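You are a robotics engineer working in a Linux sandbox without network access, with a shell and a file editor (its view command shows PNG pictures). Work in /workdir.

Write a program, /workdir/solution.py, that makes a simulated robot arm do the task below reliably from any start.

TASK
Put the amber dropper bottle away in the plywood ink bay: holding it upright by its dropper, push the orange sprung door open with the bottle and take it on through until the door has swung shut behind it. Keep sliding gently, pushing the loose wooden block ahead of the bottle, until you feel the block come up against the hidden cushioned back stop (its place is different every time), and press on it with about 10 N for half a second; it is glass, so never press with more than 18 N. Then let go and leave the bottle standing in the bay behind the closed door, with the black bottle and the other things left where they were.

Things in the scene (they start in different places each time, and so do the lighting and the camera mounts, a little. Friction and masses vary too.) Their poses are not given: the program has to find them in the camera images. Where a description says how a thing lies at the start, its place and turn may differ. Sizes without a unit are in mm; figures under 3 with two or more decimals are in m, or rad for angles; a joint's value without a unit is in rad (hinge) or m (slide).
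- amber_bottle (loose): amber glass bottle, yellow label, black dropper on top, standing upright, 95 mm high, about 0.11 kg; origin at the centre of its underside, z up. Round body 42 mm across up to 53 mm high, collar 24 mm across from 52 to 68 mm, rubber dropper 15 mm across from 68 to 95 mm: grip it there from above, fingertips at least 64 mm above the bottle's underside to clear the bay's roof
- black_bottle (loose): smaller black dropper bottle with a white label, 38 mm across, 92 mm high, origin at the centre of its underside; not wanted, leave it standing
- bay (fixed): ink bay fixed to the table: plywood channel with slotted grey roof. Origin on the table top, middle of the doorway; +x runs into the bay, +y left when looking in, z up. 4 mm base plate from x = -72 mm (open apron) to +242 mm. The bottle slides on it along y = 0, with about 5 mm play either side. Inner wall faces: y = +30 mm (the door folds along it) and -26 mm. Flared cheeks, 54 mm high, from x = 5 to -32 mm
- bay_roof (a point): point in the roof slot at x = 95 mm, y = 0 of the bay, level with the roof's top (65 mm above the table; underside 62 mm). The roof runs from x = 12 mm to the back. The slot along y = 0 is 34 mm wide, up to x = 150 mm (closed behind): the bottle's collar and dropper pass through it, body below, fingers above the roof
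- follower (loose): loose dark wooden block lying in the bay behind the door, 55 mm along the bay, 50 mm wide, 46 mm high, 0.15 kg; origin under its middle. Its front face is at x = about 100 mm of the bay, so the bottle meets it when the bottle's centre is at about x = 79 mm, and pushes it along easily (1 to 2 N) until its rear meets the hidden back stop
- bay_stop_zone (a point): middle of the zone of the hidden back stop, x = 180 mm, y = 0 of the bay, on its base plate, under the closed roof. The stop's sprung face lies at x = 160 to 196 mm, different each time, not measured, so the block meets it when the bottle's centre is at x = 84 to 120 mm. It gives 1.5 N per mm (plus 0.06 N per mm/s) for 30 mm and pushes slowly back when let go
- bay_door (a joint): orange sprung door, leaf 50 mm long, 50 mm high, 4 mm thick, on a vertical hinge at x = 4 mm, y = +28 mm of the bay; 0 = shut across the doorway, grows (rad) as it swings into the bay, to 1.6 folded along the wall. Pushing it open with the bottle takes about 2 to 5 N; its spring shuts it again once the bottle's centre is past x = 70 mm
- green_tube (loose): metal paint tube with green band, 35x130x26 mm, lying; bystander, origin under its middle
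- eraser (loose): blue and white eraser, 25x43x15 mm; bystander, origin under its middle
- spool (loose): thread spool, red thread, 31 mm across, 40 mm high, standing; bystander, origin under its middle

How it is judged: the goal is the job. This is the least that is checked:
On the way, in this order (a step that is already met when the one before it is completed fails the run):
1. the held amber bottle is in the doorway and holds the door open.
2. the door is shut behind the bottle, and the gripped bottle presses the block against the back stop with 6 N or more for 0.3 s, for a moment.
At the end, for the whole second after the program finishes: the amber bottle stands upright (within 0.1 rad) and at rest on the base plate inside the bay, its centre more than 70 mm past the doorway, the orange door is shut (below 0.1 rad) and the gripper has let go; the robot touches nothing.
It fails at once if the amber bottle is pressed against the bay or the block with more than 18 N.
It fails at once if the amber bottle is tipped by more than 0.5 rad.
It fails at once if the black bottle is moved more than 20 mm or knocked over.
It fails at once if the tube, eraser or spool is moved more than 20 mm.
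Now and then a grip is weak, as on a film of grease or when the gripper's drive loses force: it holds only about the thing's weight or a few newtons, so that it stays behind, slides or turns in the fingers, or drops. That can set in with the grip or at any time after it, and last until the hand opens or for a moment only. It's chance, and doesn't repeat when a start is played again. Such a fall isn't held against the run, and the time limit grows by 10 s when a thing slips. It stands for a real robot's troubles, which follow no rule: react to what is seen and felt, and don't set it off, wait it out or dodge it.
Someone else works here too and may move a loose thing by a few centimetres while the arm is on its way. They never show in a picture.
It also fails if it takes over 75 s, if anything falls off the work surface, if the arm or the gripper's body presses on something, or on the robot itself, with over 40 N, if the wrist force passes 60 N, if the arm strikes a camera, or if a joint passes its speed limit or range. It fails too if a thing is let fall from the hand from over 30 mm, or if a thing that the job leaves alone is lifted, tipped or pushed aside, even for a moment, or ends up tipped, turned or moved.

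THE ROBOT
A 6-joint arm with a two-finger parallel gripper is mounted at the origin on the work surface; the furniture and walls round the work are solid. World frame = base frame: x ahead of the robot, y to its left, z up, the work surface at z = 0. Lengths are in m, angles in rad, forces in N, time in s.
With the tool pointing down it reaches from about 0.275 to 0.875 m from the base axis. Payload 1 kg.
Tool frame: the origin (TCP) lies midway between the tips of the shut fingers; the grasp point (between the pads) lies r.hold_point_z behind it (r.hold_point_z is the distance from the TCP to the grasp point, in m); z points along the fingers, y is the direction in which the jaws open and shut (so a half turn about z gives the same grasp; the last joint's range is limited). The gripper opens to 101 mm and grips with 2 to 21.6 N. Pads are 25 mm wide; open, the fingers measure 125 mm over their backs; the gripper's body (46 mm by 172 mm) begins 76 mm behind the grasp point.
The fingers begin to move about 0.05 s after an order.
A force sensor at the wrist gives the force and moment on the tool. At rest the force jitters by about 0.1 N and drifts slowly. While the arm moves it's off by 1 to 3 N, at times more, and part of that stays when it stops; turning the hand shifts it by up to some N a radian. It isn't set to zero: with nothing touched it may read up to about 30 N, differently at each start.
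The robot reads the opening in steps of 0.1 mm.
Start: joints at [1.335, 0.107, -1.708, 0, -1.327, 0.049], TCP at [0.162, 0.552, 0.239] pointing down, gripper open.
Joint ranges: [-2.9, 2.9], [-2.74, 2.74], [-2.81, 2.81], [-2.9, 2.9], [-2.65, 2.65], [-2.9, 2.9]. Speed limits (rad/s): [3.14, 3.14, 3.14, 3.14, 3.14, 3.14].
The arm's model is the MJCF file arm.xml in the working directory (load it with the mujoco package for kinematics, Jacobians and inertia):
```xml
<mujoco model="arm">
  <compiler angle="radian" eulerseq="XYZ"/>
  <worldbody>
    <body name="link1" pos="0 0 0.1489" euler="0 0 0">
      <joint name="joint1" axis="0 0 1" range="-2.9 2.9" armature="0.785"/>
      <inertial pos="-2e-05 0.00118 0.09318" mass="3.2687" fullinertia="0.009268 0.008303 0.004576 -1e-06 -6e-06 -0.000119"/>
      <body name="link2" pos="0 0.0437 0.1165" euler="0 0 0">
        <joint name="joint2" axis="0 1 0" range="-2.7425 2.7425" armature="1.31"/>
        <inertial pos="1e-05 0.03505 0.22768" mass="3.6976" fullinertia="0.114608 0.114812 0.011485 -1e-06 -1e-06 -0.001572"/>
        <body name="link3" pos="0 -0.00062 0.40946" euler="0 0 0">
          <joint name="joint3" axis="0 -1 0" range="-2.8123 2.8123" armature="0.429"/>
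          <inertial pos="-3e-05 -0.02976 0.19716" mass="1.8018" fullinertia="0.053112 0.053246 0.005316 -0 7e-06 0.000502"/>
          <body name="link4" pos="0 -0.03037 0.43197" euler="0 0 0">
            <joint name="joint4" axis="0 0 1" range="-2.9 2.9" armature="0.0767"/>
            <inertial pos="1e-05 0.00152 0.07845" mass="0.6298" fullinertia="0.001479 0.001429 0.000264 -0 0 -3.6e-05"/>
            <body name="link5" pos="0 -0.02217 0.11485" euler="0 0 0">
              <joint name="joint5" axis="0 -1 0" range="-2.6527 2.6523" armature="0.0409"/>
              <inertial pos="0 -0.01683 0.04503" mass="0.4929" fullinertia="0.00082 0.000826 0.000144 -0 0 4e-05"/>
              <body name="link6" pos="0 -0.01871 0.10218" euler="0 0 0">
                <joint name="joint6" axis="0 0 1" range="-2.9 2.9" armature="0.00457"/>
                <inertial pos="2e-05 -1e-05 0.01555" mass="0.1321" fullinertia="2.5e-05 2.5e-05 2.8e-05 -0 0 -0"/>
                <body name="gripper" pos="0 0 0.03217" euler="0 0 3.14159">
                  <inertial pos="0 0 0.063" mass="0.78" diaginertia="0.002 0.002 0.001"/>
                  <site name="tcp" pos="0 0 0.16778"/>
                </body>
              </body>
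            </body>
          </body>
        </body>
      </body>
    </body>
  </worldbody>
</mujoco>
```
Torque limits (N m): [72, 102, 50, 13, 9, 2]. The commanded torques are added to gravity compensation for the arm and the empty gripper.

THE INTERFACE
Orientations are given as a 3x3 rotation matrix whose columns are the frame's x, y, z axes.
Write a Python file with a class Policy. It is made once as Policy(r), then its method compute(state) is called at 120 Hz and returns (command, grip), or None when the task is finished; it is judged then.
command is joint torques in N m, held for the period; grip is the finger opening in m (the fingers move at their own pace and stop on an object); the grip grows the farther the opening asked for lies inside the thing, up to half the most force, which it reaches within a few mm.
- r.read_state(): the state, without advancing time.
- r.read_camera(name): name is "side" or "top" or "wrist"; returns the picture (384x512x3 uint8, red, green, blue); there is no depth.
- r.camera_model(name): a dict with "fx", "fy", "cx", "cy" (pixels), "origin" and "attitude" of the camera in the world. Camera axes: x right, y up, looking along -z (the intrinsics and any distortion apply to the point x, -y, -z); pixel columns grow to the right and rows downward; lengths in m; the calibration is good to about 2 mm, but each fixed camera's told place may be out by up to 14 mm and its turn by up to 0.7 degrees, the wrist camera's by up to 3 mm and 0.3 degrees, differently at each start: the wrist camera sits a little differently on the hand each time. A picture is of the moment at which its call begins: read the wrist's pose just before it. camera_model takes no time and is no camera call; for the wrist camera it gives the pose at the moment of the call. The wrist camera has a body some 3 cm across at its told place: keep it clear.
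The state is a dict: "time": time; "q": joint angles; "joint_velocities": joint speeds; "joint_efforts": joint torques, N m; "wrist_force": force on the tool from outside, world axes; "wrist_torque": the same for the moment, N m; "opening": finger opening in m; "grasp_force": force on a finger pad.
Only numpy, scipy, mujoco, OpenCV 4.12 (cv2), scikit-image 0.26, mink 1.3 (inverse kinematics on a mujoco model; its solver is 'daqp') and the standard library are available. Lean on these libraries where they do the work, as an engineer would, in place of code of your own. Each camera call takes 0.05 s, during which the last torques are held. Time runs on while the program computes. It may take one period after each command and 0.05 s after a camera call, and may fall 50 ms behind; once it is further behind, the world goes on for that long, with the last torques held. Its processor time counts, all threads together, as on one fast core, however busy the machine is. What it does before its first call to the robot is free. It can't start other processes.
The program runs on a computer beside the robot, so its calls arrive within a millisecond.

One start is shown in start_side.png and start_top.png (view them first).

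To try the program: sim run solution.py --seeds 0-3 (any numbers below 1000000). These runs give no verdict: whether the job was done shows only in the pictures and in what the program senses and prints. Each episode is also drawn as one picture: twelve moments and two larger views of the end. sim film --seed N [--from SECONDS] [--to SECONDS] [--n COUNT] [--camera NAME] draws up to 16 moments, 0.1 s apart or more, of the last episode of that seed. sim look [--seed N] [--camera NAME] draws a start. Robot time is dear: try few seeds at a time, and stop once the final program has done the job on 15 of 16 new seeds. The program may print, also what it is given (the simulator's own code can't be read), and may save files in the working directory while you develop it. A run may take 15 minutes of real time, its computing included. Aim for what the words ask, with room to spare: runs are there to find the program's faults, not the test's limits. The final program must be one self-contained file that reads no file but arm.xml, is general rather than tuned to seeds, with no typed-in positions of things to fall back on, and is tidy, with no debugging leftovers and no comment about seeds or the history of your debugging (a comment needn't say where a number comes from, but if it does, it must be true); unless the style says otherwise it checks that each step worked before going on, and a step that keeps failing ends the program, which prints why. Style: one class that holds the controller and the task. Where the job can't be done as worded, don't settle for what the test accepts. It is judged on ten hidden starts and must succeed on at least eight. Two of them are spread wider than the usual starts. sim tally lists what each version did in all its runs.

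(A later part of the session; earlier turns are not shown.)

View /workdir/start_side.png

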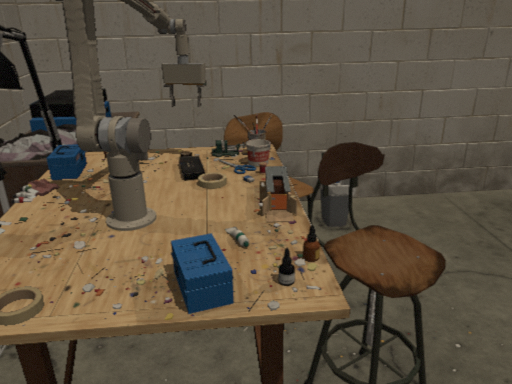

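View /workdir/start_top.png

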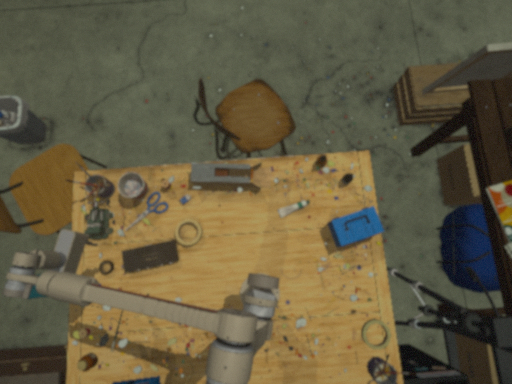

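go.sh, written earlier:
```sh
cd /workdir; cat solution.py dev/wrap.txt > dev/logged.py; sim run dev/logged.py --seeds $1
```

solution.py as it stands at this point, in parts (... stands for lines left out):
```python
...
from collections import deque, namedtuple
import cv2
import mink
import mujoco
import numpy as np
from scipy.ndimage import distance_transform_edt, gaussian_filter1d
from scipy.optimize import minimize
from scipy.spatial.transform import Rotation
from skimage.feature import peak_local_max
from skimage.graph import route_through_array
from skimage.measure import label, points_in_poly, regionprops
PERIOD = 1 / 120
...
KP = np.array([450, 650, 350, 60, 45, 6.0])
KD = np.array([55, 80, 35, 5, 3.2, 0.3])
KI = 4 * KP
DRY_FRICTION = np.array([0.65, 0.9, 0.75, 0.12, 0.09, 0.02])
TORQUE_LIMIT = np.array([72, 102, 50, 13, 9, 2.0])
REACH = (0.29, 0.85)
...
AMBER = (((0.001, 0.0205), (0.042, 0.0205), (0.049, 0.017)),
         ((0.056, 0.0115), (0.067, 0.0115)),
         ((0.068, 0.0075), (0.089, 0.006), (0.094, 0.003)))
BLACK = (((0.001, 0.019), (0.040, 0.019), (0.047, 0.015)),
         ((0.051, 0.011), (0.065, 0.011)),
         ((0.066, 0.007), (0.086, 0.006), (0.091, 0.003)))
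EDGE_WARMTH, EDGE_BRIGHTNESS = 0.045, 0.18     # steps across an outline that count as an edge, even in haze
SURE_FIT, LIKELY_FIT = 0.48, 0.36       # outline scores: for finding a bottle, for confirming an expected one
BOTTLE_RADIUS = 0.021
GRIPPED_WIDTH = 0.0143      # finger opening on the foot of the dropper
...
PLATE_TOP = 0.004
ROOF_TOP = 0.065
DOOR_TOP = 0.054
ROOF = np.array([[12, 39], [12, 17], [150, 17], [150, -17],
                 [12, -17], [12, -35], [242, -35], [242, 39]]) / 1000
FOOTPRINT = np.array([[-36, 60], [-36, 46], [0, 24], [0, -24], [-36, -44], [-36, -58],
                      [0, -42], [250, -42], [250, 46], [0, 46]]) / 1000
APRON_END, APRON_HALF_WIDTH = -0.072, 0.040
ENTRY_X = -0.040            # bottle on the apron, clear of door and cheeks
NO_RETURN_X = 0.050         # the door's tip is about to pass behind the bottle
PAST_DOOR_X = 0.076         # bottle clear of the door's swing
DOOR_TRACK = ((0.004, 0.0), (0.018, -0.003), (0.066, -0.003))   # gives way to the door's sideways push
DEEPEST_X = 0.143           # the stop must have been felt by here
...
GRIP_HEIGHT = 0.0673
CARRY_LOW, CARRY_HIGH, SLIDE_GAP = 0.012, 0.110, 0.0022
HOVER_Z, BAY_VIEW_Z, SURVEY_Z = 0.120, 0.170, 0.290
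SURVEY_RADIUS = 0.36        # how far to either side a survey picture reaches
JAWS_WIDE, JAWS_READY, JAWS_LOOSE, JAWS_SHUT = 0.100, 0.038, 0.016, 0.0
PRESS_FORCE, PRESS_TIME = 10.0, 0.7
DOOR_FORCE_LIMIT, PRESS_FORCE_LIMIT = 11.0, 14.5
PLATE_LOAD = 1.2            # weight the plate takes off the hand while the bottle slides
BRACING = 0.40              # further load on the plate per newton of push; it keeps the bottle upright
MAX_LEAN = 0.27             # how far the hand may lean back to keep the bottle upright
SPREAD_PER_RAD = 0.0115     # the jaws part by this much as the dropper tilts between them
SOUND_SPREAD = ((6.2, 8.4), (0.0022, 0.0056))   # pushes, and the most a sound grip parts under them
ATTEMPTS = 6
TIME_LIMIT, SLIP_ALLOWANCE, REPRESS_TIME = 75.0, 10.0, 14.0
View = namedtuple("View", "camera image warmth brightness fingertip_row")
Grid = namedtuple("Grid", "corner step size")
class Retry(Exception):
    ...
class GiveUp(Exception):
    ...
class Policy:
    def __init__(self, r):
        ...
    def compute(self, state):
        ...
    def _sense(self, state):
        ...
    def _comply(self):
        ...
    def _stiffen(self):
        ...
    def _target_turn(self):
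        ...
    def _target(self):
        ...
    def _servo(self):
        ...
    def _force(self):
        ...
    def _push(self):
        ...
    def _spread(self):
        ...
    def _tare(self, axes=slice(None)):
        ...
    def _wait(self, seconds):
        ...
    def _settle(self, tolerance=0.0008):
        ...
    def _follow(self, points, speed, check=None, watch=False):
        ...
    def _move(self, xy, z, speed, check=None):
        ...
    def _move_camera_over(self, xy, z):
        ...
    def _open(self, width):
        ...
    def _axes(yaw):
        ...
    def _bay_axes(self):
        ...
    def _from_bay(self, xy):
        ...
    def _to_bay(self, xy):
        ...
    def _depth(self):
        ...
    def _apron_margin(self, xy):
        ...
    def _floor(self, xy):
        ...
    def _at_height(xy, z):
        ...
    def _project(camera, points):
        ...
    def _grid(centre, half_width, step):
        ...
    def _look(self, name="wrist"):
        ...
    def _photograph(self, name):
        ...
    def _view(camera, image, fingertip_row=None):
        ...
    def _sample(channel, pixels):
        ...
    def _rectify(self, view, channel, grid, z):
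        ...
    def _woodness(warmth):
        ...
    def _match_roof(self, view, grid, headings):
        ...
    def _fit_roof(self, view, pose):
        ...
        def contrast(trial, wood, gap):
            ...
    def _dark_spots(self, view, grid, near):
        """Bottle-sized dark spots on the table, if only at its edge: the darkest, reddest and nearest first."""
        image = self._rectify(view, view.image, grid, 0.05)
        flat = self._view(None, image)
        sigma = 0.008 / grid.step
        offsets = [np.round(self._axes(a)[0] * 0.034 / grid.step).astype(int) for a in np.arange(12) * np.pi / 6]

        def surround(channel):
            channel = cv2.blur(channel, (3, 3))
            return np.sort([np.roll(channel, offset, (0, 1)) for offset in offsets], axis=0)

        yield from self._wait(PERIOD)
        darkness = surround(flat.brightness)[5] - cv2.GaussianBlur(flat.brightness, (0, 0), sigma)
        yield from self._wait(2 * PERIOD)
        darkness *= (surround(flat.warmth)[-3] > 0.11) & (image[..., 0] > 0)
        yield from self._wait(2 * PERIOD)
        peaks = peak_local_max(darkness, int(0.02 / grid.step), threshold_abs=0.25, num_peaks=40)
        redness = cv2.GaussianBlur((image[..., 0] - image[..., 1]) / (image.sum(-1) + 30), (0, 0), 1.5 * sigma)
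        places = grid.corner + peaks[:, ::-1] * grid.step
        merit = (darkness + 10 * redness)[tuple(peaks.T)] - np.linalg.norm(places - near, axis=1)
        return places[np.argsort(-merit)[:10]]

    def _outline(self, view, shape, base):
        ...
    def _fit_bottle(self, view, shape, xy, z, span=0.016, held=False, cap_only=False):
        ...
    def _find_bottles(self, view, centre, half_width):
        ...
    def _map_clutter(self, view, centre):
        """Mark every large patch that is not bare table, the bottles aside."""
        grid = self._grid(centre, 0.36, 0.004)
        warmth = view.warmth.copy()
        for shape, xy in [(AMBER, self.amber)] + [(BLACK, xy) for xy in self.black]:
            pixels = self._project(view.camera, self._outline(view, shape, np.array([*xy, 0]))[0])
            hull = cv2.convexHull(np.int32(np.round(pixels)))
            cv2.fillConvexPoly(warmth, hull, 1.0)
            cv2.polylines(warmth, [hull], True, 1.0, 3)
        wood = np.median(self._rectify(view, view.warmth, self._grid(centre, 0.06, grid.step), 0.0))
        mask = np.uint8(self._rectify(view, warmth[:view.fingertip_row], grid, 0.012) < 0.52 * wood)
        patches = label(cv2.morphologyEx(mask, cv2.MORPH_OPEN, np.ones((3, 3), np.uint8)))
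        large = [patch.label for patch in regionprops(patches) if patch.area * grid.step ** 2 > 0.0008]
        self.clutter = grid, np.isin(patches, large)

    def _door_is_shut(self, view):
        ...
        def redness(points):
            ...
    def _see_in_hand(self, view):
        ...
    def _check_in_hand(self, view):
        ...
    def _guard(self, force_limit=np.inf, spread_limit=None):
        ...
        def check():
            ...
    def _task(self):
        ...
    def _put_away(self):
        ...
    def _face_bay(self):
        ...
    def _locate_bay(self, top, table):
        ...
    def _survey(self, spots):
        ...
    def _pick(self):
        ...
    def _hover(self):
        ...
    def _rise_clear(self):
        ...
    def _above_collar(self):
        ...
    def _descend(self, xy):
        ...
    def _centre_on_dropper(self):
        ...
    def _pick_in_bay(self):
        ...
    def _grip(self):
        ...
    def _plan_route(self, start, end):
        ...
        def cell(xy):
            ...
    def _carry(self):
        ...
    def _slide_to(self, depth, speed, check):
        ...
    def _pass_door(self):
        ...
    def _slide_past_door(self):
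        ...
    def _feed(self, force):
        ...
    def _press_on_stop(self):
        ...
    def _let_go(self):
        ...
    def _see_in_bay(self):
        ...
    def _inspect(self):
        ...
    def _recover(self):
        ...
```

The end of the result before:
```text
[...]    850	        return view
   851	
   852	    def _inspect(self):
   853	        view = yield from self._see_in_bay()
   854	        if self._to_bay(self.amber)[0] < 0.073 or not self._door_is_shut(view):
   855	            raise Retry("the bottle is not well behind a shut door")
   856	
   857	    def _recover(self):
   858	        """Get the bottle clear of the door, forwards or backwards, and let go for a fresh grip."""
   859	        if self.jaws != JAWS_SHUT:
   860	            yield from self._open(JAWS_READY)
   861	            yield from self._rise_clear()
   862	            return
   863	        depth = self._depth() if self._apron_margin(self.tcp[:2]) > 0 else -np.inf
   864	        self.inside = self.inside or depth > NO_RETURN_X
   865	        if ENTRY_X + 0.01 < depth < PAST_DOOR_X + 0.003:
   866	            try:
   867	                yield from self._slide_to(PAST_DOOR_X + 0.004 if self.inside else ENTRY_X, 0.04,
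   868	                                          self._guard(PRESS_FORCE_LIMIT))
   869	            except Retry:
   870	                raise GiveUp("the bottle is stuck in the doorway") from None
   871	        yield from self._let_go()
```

```bash
cd /workdir && sed -i 's/self._grid(centre, 0.36, 0.004)/self._grid(centre, SURVEY_RADIUS, 0.004)/; s/"""Bottle-sized dark spots on the table, if only at its edge: the darkest, reddest and nearest first."""/"""Bottle-sized dark spots with some table beside them: the darkest, reddest and nearest first."""/' solution.py && python -c "import ast;ast.parse(open('solution.py').read())" && sim run solution.py --seeds 3000-3007
```

```text
seed 3000: ran (36.53 s, 0.15 s of it while the program computed)
  peaks (forces smoothed over 0.04 s; joint_speed as a share of its limit): {'wrist_N': 10.5, 'joint_speed': 0.3}; upsets: ['amber_bottle was moved 17 mm at 8.9 s']
  printed:
    Pressed with 9.7 N, 136 mm into the bay.
    Done: the bottle stands in the bay behind the closed door.
seed 3001: ran (34.52 s, 0.15 s of it while the program computed)
  peaks (forces smoothed over 0.04 s; joint_speed as a share of its limit): {'wrist_N': 10.64, 'joint_speed': 0.33}
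  printed:
    Pressed with 9.5 N, 114 mm into the bay.
    Done: the bottle stands in the bay behind the closed door.
seed 3002: ran (39.03 s, 0.15 s of it while the program computed)
  peaks (forces smoothed over 0.04 s; joint_speed as a share of its limit): {'wrist_N': 10.39, 'joint_speed': 0.29}
  printed:
    Pressed with 9.8 N, 131 mm into the bay.
    Done: the bottle stands in the bay behind the closed door.
seed 3003: ran (35.3 s, 0.15 s of it while the program computed)
  peaks (forces smoothed over 0.04 s; joint_speed as a share of its limit): {'wrist_N': 10.79, 'joint_speed': 0.3}
  printed:
    Pressed with 10.1 N, 123 mm into the bay.
    Done: the bottle stands in the bay behind the closed door.
seed 3004: ran (36.13 s, 0.05 s of it while the program computed)
  peaks (forces smoothed over 0.04 s; joint_speed as a share of its limit): {'wrist_N': 10.46, 'joint_speed': 0.28}
  printed:
    Pressed with 10.0 N, 108 mm into the bay.
    Done: the bottle stands in the bay behind the closed door.
seed 3005: ran (39.71 s)
  peaks (forces smoothed over 0.04 s; joint_speed as a share of its limit): {'wrist_N': 10.27, 'joint_speed': 0.27}; upsets: ['amber_bottle was moved 35 mm at 9.0 s']
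  printed:
    Pressed with 9.2 N, 121 mm into the bay.
    Done: the bottle stands in the bay behind the closed door.
seed 3006: ran (36.29 s, 0.05 s of it while the program computed)
  peaks (forces smoothed over 0.04 s; joint_speed as a share of its limit): {'wrist_N': 10.9, 'joint_speed': 0.33}; upsets: ['amber_bottle was moved 27 mm at 8.8 s']
  printed:
    Pressed with 10.0 N, 129 mm into the bay.
    Done: the bottle stands in the bay behind the closed door.
seed 3007: ran (33.77 s)
  peaks (forces smoothed over 0.04 s; joint_speed as a share of its limit): {'wrist_N': 10.53, 'joint_speed': 0.3}; upsets: ['amber_bottle was moved 22 mm at 8.6 s']
  printed:
    Pressed with 10.3 N, 103 mm into the bay.
    Done: the bottle stands in the bay behind the closed door.
seed 3000 drawn, picture: /workdir/pics/film_58_3000.png
seed 3001 drawn, picture: /workdir/pics/film_58_3001.png
seed 3002 drawn, picture: /workdir/pics/film_58_3002.png
seed 3003 drawn, picture: /workdir/pics/film_58_3003.png
seed 3004 drawn, picture: /workdir/pics/film_58_3004.png
seed 3005 drawn, picture: /workdir/pics/film_58_3005.png
seed 3006 drawn, picture: /workdir/pics/film_58_3006.png
seed 3007 drawn, picture: /workdir/pics/film_58_3007.png
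8 run
```

View /workdir/pics/film_58_3000.png

```bash
cd /workdir && cat dev/go.sh; ls dev; cat dev/num.py; ls -t data | head -40
```

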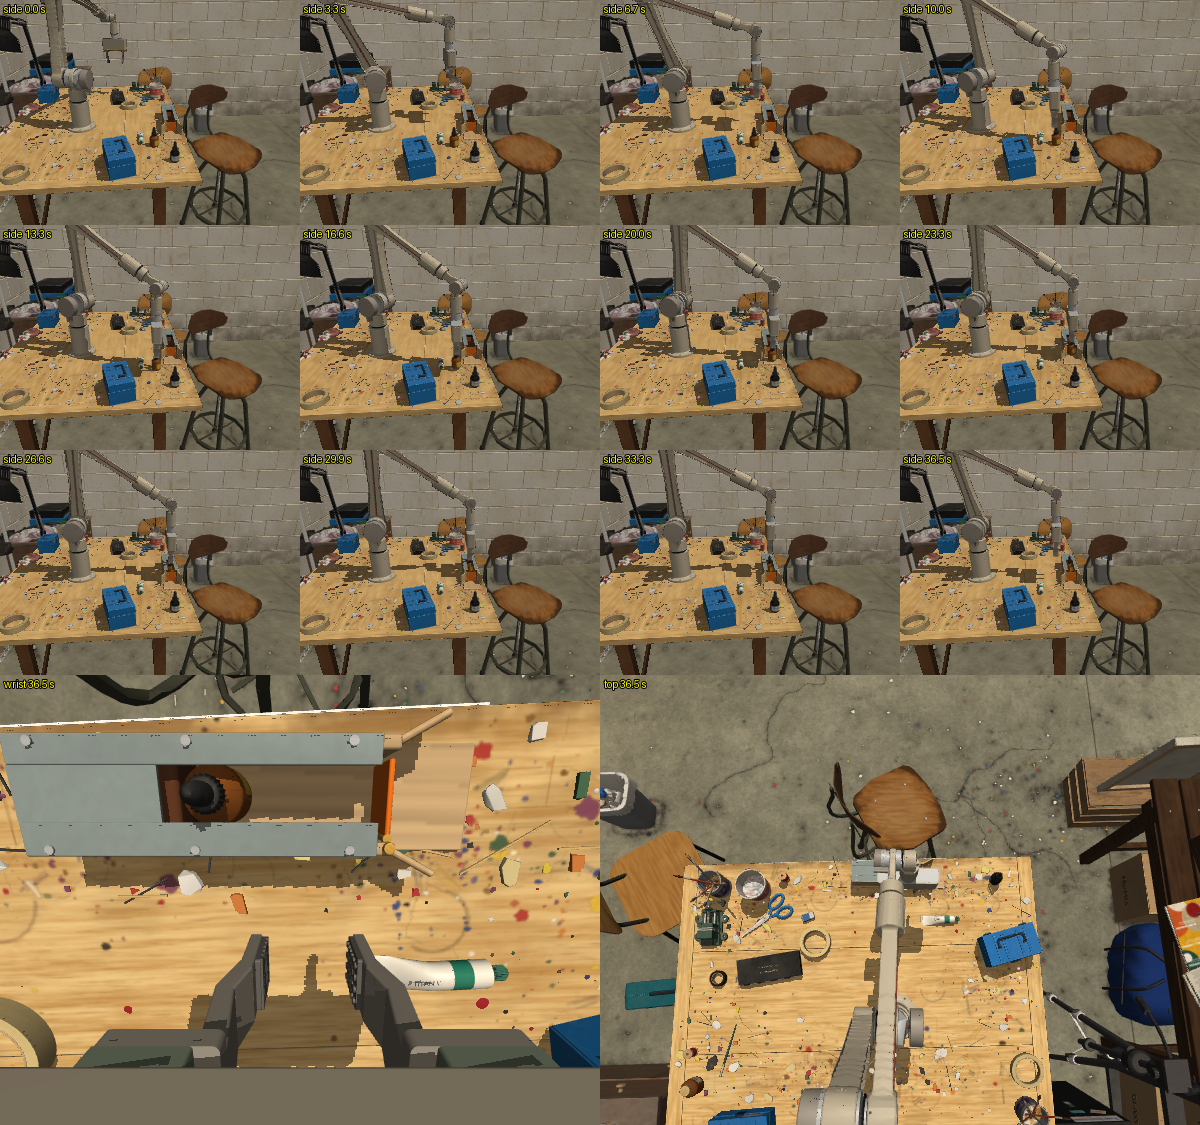

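```text
cd /workdir; cat solution.py dev/wrap.txt > dev/logged.py; sim run dev/logged.py --seeds $1
coarse.py
exp1.txt
exp2.txt
explore.py
go.sh
logged.py
mk_explore.py
num.py
off.py
pl.py
plot.py
probe.py
show.py
wrap.txt
import sys,pickle,numpy as np
np.set_printoptions(precision=2,suppress=True,linewidth=200)
R=pickle.load(open('data/run_%s.pkl'%sys.argv[1],'rb'));L=R['log'];t0,t1,dt=map(float,sys.argv[2:5])
g=lambda k:np.array([l[k] for l in L]);t=g('time');y=R['bay'][2];A=np.array([[np.cos(y),np.sin(y),0],[-np.sin(y),np.cos(y),0],[0,0,1]])
F=g('wrist_force')@A.T;T=g('wrist_torque')@A.T;k=(t>t0-.25)&(t<t0);F-=F[k].mean(0);T-=T[k].mean(0)
M=T-np.cross([0,0,-.2],F);d=g('d');z=g('tcp')[:,2];o=g('opening');p=g('grasp_force');ti=g('tilt')@A[:2,:2].T
print('t  x y z | F | M about tcp (Nmm) | open pad tilt')
for a in np.arange(t0,t1,dt):
    k=(t>a)&(t<a+.06)
    if k.any():print('%.2f'%a,np.r_[d[k].mean(0),z[k].mean()]*1e3,F[k].mean(0),np.round(M[k].mean(0)*1e3),'%.1f %.1f'%(o[k].mean()*1e3,p[k].mean()),ti[k].mean(0))
run_4052.pkl
run_487.pkl
run_1939.pkl
run_7927.pkl
top
run_6793.pkl
run_7060.pkl
run_1570.pkl
run_3105.pkl
run_630.pkl
run_158.pkl
run_5125.pkl
run_10071.pkl
run_3908.pkl
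run_7297.pkl
run_3367.pkl
run_7790.pkl
run_1452.pkl
run_3451.pkl
slip_a.pkl
ex_3451.pkl
start_1_9444.pkl
start_0_34519.pkl
```

```bash
cd /workdir && sh dev/go.sh 3000; f=$(ls -t data/run_*.pkl | head -1); id=${f#data/run_}; id=${id%.pkl}; echo $id; python dev/num.py $id 25.0 34.5 0.2
```

```text
seed 3000: ran (36.67 s, 0.22 s of it while the program computed)
  peaks (forces smoothed over 0.04 s; joint_speed as a share of its limit): {'wrist_N': 10.39, 'joint_speed': 0.3}; upsets: ['amber_bottle was moved 17 mm at 8.9 s']
  printed:
    Pressed with 9.6 N, 136 mm into the bay.
    final [122.   -0.2] 0.83
    final [121.9  -0.6] 0.76
    Done: the bottle stands in the bay behind the closed door.
    log 4761 blacks 1 bay [ 0.473 -0.113  1.531] in_hand [ 0.2 -1.4] held 0.013915
    door F 7.7 Fz 2.8 open 13.8..14.6; press F 11.3 Fz 6.0 open 13.9..18.1; inhand dev 0.4 score 0.93
seed 3000 drawn, picture: /workdir/pics/film_59_3000.png
1 run
4761
t  x y z | F | M about tcp (Nmm) | open pad tilt
25.00 [75.9   1.1  73.17] [ 0.1   0.22 -0.04] [-18.   3.   5.] 13.8 10.8 [0. 0.]
25.20 [75.87  0.82 73.15] [0.05 0.24 0.14] [ -8. -10.   2.] 13.8 10.8 [0. 0.]
25.40 [76.06  0.32 73.17] [0.28 0.32 0.07] [-34.  10.   3.] 13.8 10.8 [0. 0.]
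25.60 [76.04  0.33 73.17] [0.28 0.34 0.01] [-42.   8.   1.] 13.8 10.8 [0. 0.]
25.80 [78.87 -0.3  73.27] [ 0.01 -0.12 -0.02] [26.  6. -3.] 13.9 10.8 [-0. -0.]
26.00 [81.48 -0.41 73.29] [-0.05  0.31  0.03] [-63.  -4.   7.] 13.9 10.8 [-0. -0.]
26.20 [84.02 -0.47 73.3 ] [-0.2   0.12 -0.02] [-24.  18.   2.] 13.9 10.8 [-0. -0.]
26.40 [86.46 -0.68 73.33] [-0.31 -0.04 -0.07] [ 5. 40.  2.] 13.9 10.8 [-0. -0.]
26.60 [89.28 -0.82 73.33] [-0.51 -0.06  0.36] [ 2. 21. -0.] 13.9 10.8 [-0. -0.]
26.80 [92.08 -0.79 73.32] [-0.66  0.15  0.83] [-41.   9.   4.] 13.9 10.8 [-0. -0.]
27.00 [94.9  -0.75 73.31] [-0.42  0.07  0.81] [-29.  63.   3.] 13.9 10.8 [-0. -0.]
27.20 [97.69 -0.68 73.3 ] [-0.5   0.42  1.13] [-98.  66.   2.] 13.9 10.8 [-0. -0.]
27.40 [100.68  -0.62  73.29] [-0.85  0.4   0.96] [-95.  -1.   8.] 13.9 10.8 [-0. -0.]
27.60 [103.7   -0.39  73.29] [-0.38  0.31  0.76] [-83.  98.  10.] 13.9 10.8 [-0. -0.]
27.80 [106.57  -0.03  73.28] [-0.64 -0.1   0.9 ] [-16.  46.  -3.] 13.9 10.8 [-0. -0.]
28.00 [109.33   0.42  73.29] [-0.63  0.05  0.78] [-50.  52.  -1.] 13.9 10.8 [-0.  0.]
28.20 [112.13   0.58  73.28] [-0.52 -0.2   0.67] [ 6. 69.  2.] 13.9 10.8 [-0.  0.]
28.40 [114.89   0.95  73.28] [-0.63 -0.09  1.03] [-24.  48.  -1.] 13.9 10.8 [-0.  0.]
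28.60 [117.84   1.29  73.28] [-0.64 -0.05  0.73] [-21.  16.   2.] 13.9 10.8 [0. 0.]
28.80 [120.97   1.36  73.3 ] [-0.37 -0.15 -0.16] [14. 24. -3.] 13.9 10.8 [0. 0.]
29.00 [123.86   1.37  73.36] [-0.44  0.01 -0.62] [-12. -21.  -2.] 13.9 10.8 [0. 0.]
29.20 [125.51   1.09  73.38] [-1.69  0.11  0.13] [15. 79.  2.] 13.9 10.8 [-0.  0.]
29.40 [126.79   0.4   73.39] [-3.21  0.68  0.86] [-45. 103.  12.] 13.9 10.9 [-0.  0.]
29.60 [128.16  -0.04  73.44] [-4.98  0.65  1.9 ] [ -4. 121.  12.] 13.9 11.1 [-0.01  0.  ]
29.80 [129.42  -0.59  73.57] [-5.82  0.73  2.8 ] [-21. 258.  10.] 14.0 11.2 [-0. -0.]
30.00 [131.14  -1.19  73.92] [-7.19  0.41  4.27] [ 33. 270.  -0.] 14.4 11.4 [ 0.01 -0.  ]
30.20 [133.02  -1.6   74.5 ] [-8.23  0.89  4.44] [-58. 205.   7.] 15.1 11.6 [ 0.05 -0.  ]
30.40 [134.24  -2.58  75.21] [-8.72  0.32  4.9 ] [103. 186.  12.] 16.1 12.0 [ 0.11 -0.01]
30.60 [135.11  -2.63  75.99] [-8.92  0.61  3.95] [ 14. 190.   3.] 17.0 12.3 [ 0.17 -0.01]
30.80 [135.4   -2.58  76.63] [-9.33  0.7   4.52] [-11. 121.   4.] 17.7 12.8 [ 0.23 -0.01]
31.00 [135.58  -1.97  77.02] [-8.2  -0.05  2.33] [ 28. 259. -28.] 18.1 12.1 [ 0.25 -0.01]
31.20 [134.52  -0.39  76.94] [-6.87 -0.57  0.54] [ 30. 316. -64.] 18.0 11.2 [ 0.27 -0.  ]
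31.40 [132.92   1.08  76.88] [-5.11 -0.51 -0.09] [ 22. 301. -54.] 17.8 10.2 [0.27 0.  ]
31.60 [131.12   1.74  76.84] [-3.63 -0.31 -0.65] [ 23. 268. -39.] 17.5 9.9 [0.27 0.  ]
31.80 [129.93   1.53  76.77] [-2.56 -0.44 -0.63] [ 62. 294. -40.] 17.4 9.9 [0.28 0.  ]
32.00 [129.28   1.47  76.72] [-1.71 -0.27 -0.67] [ 45. 284. -33.] 17.3 9.7 [0.27 0.  ]
32.20 [129.11   0.14  76.56] [-0.21  0.34  0.73] [-37. 155. -13.] 20.8 0.4 [0.27 0.  ]
32.40 [128.98   0.17  76.25] [0.19 0.21 0.14] [-20. 142. -18.] 37.3 0.0 [0.27 0.  ]
32.60 [126.32  -0.1   76.15] [ 0.21  0.04 -0.18] [ 15. 169. -14.] 38.0 0.0 [0.26 0.  ]
32.80 [125.68  -1.2   87.49] [-0.05 -1.11 -0.37] [230.  74. -15.] 38.0 0.0 [ 0.2 -0. ]
33.00 [126.48   0.12 106.33] [ 0.24 -0.19  0.34] [42. 53. -6.] 38.0 0.0 [ 0.08 -0.  ]
33.20 [126.16   0.23 118.26] [ 0.13 -0.27  0.27] [ 41. -12.  -2.] 38.0 0.0 [0.01 0.  ]
33.40 [125.6    0.85 118.82] [0.46 0.06 0.02] [-18.  56.  -0.] 38.0 0.0 [-0.  0.]
33.60 [123.79   1.8  121.47] [ 0.68 -0.3   0.09] [24. 78. -3.] 38.0 0.0 [-0. -0.]
33.80 [112.93  13.71 124.49] [ 1.15 -0.31  0.29] [ 38. 183.  -2.] 38.0 0.0 [-0. -0.]
34.00 [ 94.43  33.08 129.75] [ 0.8  -0.47 -0.11] [ 83. 132.  -2.] 38.0 0.0 [-0. -0.]
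34.20 [ 75.15  53.3  135.23] [ 0.45 -0.01 -0.15] [ 0. 70. -3.] 38.0 0.0 [-0. -0.]
34.40 [ 62.52  66.67 138.72] [0.03 0.17 0.06] [-31. -15.  -2.] 38.0 0.0 [-0.  0.]
```

```bash
cd /workdir && sim run solution.py --seeds 3008-3015
```

```text
seed 3008: ran (42.76 s)
  peaks (forces smoothed over 0.04 s; joint_speed as a share of its limit): {'wrist_N': 11.1, 'joint_speed': 0.3}; upsets: ['amber_bottle was moved 26 mm at 9.2 s']
  printed:
    At 16.1 s the bottle is sliding out of the fingers.
    Pressed with 9.8 N, 117 mm into the bay.
    Done: the bottle stands in the bay behind the closed door.
seed 3009: ran (35.71 s)
  peaks (forces smoothed over 0.04 s; joint_speed as a share of its limit): {'wrist_N': 10.46, 'joint_speed': 0.31}; upsets: ['amber_bottle was moved 21 mm at 8.8 s']
  printed:
    Pressed with 9.8 N, 120 mm into the bay.
    Done: the bottle stands in the bay behind the closed door.
seed 3010: ran (36.39 s)
  peaks (forces smoothed over 0.04 s; joint_speed as a share of its limit): {'wrist_N': 10.33, 'joint_speed': 0.31}; upsets: ['amber_bottle was moved 18 mm at 8.7 s']
  printed:
    Pressed with 10.1 N, 132 mm into the bay.
    Done: the bottle stands in the bay behind the closed door.
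seed 3011: ran (41.57 s, 0.05 s of it while the program computed)
  peaks (forces smoothed over 0.04 s; joint_speed as a share of its limit): {'wrist_N': 10.95, 'joint_speed': 0.33}; upsets: ['amber_bottle was moved 27 mm at 9.0 s']
  printed:
    At 15.9 s the grip has gone weak.
    Pressed with 9.9 N, 138 mm into the bay.
    Done: the bottle stands in the bay behind the closed door.
seed 3012: ran (37.28 s)
  peaks (forces smoothed over 0.04 s; joint_speed as a share of its limit): {'wrist_N': 10.66, 'joint_speed': 0.27}
  printed:
    Pressed with 9.8 N, 115 mm into the bay.
    Done: the bottle stands in the bay behind the closed door.
seed 3013: ran (35.1 s)
  peaks (forces smoothed over 0.04 s; joint_speed as a share of its limit): {'wrist_N': 11.09, 'joint_speed': 0.32}
  printed:
    Pressed with 10.2 N, 124 mm into the bay.
    Done: the bottle stands in the bay behind the closed door.
seed 3014: ran (38.65 s)
  peaks (forces smoothed over 0.04 s; joint_speed as a share of its limit): {'wrist_N': 10.19, 'joint_speed': 0.29}; upsets: ['amber_bottle was moved 22 mm at 8.8 s']
  printed:
    Pressed with 9.4 N, 132 mm into the bay.
    Done: the bottle stands in the bay behind the closed door.
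seed 3015: ran (38.72 s, 0.05 s of it while the program computed)
  peaks (forces smoothed over 0.04 s; joint_speed as a share of its limit): {'wrist_N': 10.55, 'joint_speed': 0.28}; upsets: ['amber_bottle was moved 17 mm at 8.6 s']
  printed:
    Pressed with 9.6 N, 126 mm into the bay.
    Done: the bottle stands in the bay behind the closed door.
seed 3008 drawn, picture: /workdir/pics/film_67_3008.png
seed 3009 drawn, picture: /workdir/pics/film_67_3009.png
seed 3010 drawn, picture: /workdir/pics/film_67_3010.png
seed 3011 drawn, picture: /workdir/pics/film_67_3011.png
seed 3012 drawn, picture: /workdir/pics/film_67_3012.png
seed 3013 drawn, picture: /workdir/pics/film_67_3013.png
seed 3014 drawn, picture: /workdir/pics/film_67_3014.png
seed 3015 drawn, picture: /workdir/pics/film_67_3015.png
8 run
```

```bash
cd /workdir && python - <<'E'
import cv2,numpy as np,glob
fs=[f'pics/film_58_{s}.png' for s in range(3000,3008)]+[f'pics/film_67_{s}.png' for s in range(3008,3016)]
ims=[cv2.imread(f) for f in fs]
w=[cv2.resize(i[675:,:600],(420,315),interpolation=cv2.INTER_AREA) for i in ims]
cv2.imwrite('/tmp/ends.png',np.vstack([np.hstack(w[k:k+4]) for k in range(0,16,4)]))
p=[cv2.resize(np.hstack([i[70:200,90:240],i[520:650,990:1140]]),None,fx=1.5,fy=1.5,interpolation=cv2.INTER_CUBIC) for i in ims]
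cv2.imwrite('/tmp/sides.png',np.vstack([np.hstack(p[k:k+4]) for k in range(0,16,4)]))
E
sim tally
```

View /tmp/ends.png

View /tmp/sides.png

```text
versions 1-18: 25 runs
version 19, dev/logged.py: 2 runs, on seeds 3,25; peak wrist force 10 N, highest fall 0 mm, largest shift of a thing to be left alone 0 mm
version 20, dev/logged.py: 1 runs, on seeds 30; peak wrist force 11 N, highest fall 0 mm, largest shift of a thing to be left alone 0 mm
version 21, dev/logged.py: 3 runs, on seeds 100-102; peak wrist force 11 N, highest fall 0 mm, largest shift of a thing to be left alone 0 mm
version 22, dev/logged.py: 1 runs, on seeds 100; peak wrist force 11 N, highest fall 0 mm, largest shift of a thing to be left alone 0 mm
version 23, solution.py: 6 runs, on seeds 1000-1005; peak wrist force 11 N, highest fall 0 mm, largest shift of a thing to be left alone 0 mm
version 24, dev/logged.py: 1 runs, on seeds 1004; peak wrist force 10 N, highest fall 0 mm, largest shift of a thing to be left alone 0 mm
version 25, dev/logged.py: 1 runs, on seeds 1002; peak wrist force 11 N, highest fall 0 mm, largest shift of a thing to be left alone 0 mm
version 26, solution.py: 8 runs, on seeds 2000-2007; peak wrist force 11 N, highest fall 0 mm, largest shift of a thing to be left alone 0 mm
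version 27, dev/logged.py: 1 runs, on seeds 2000; peak wrist force 2 N, highest fall 0 mm, largest shift of a thing to be left alone 0 mm
version 28, solution.py: 1 runs, on seeds 2000; peak wrist force 11 N, highest fall 0 mm, largest shift of a thing to be left alone 0 mm
version 29, solution.py as it stands: 16 runs, on seeds 3000-3015; peak wrist force 11 N, highest fall 0 mm, largest shift of a thing to be left alone 0 mm
version 30, dev/logged.py: 1 runs, on seeds 3000; peak wrist force 10 N, highest fall 0 mm, largest shift of a thing to be left alone 0 mm
```

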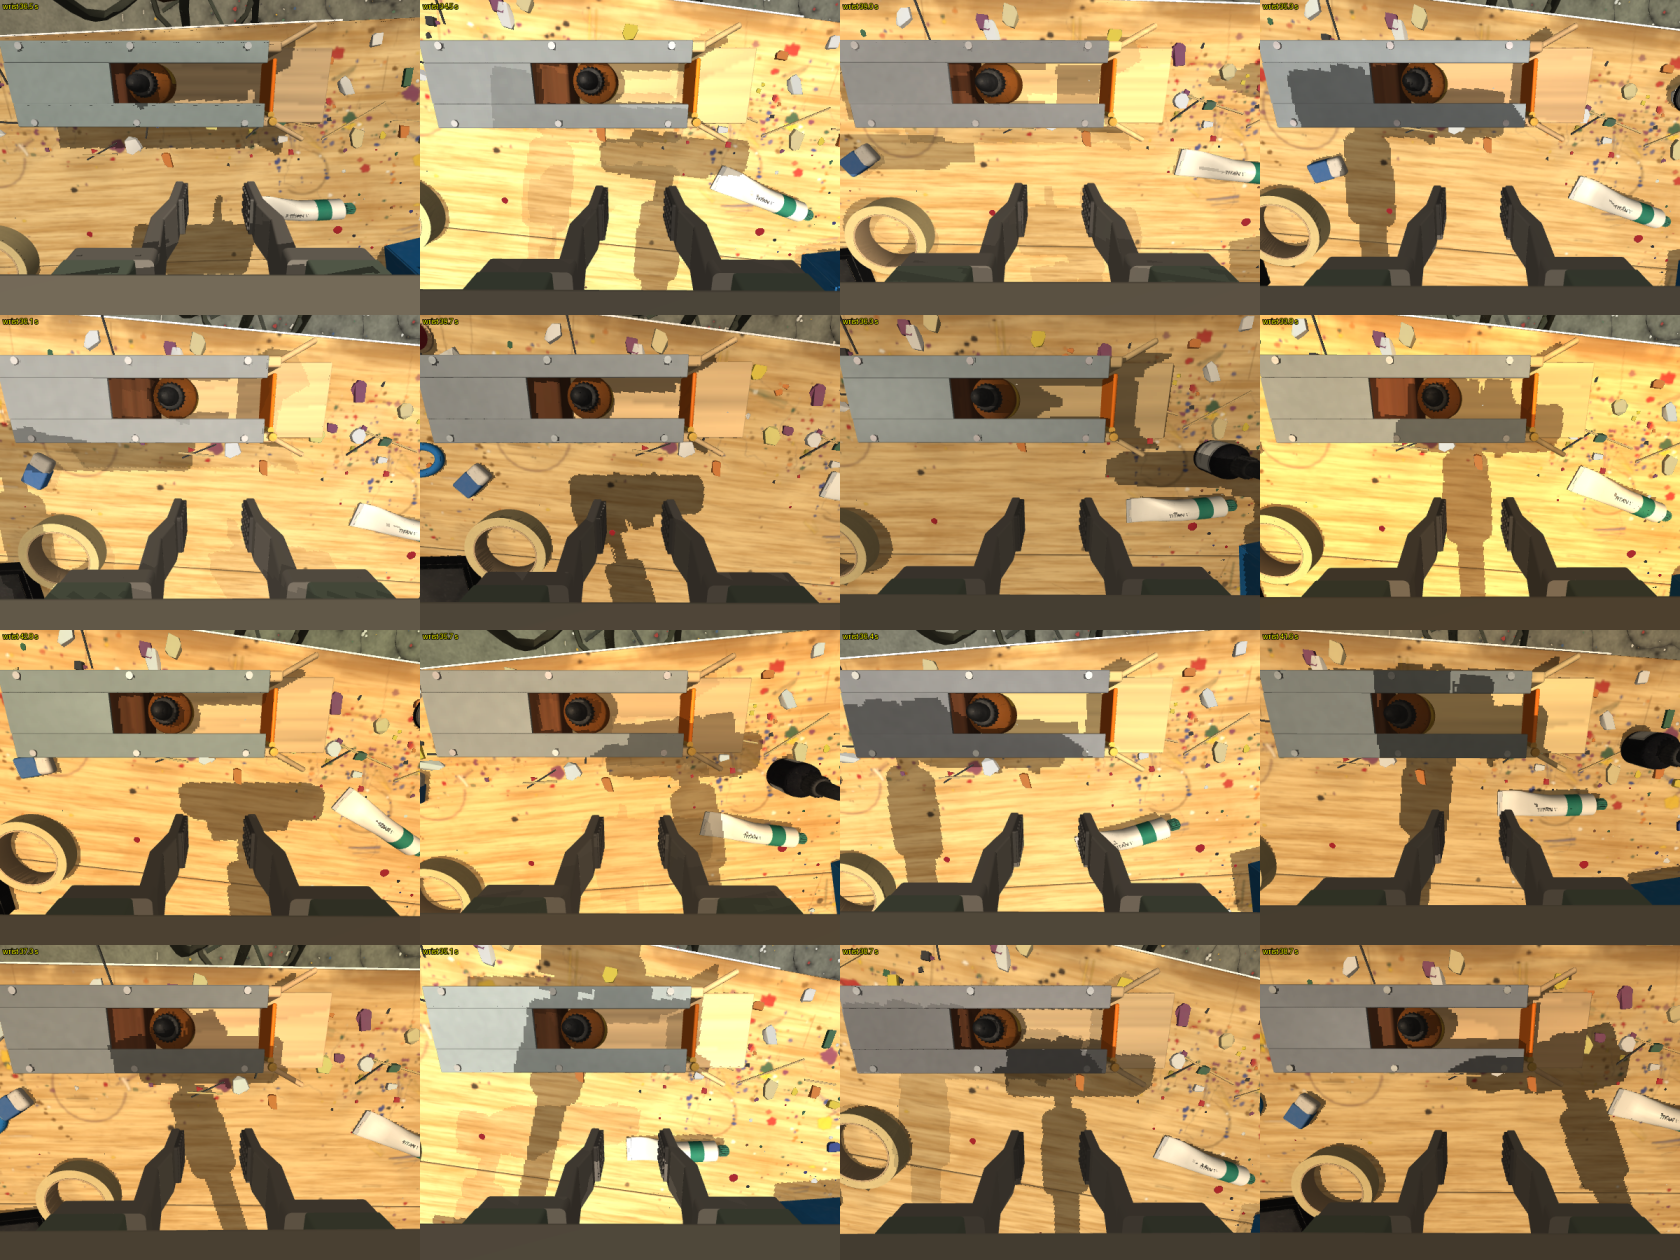

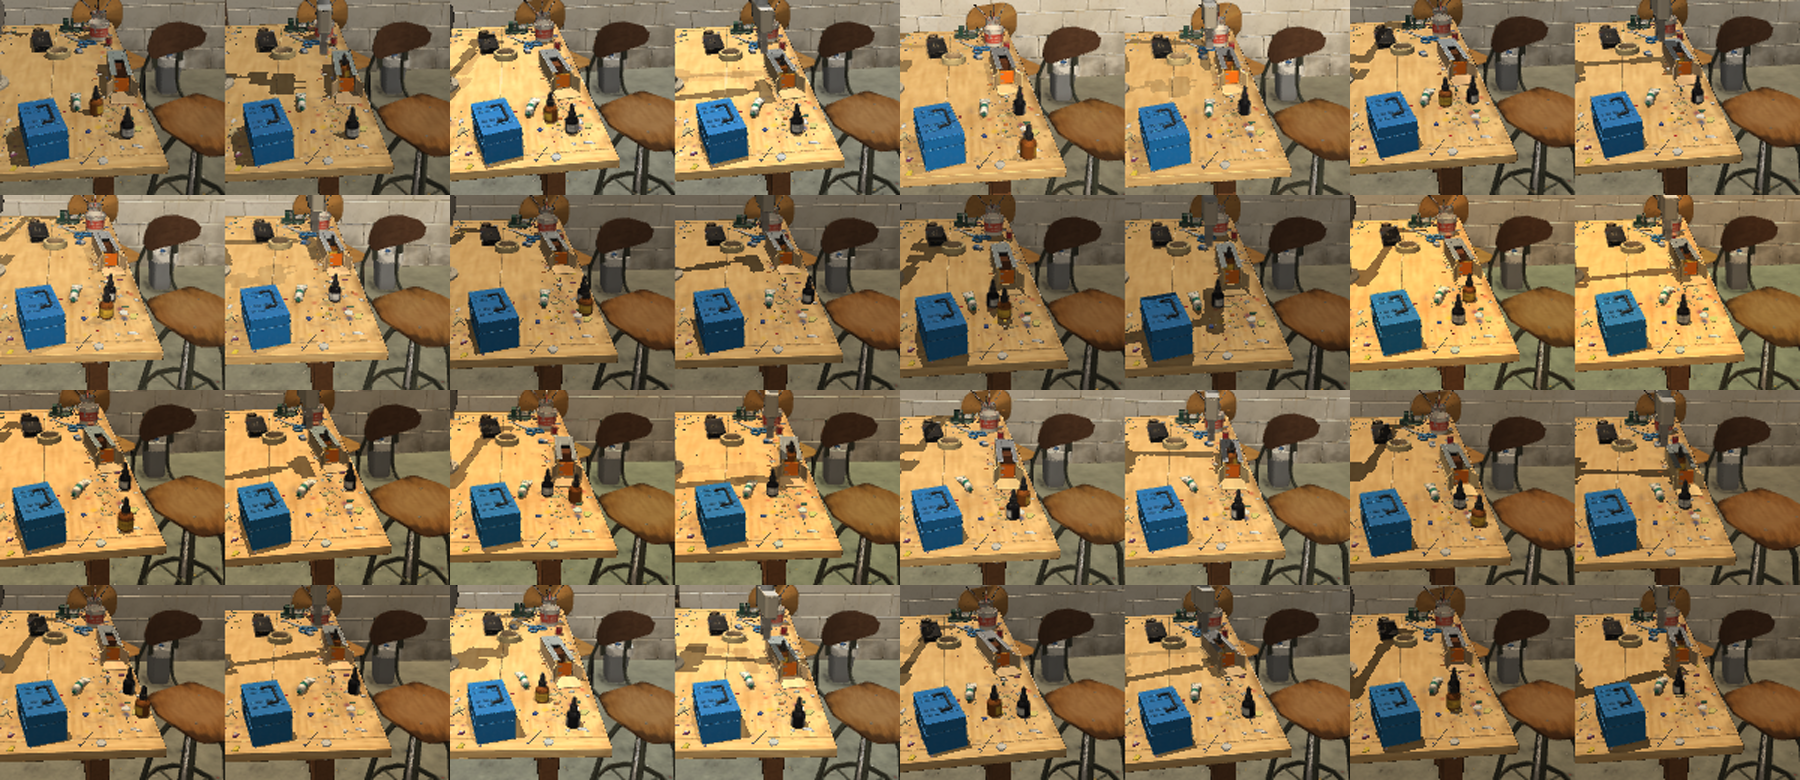

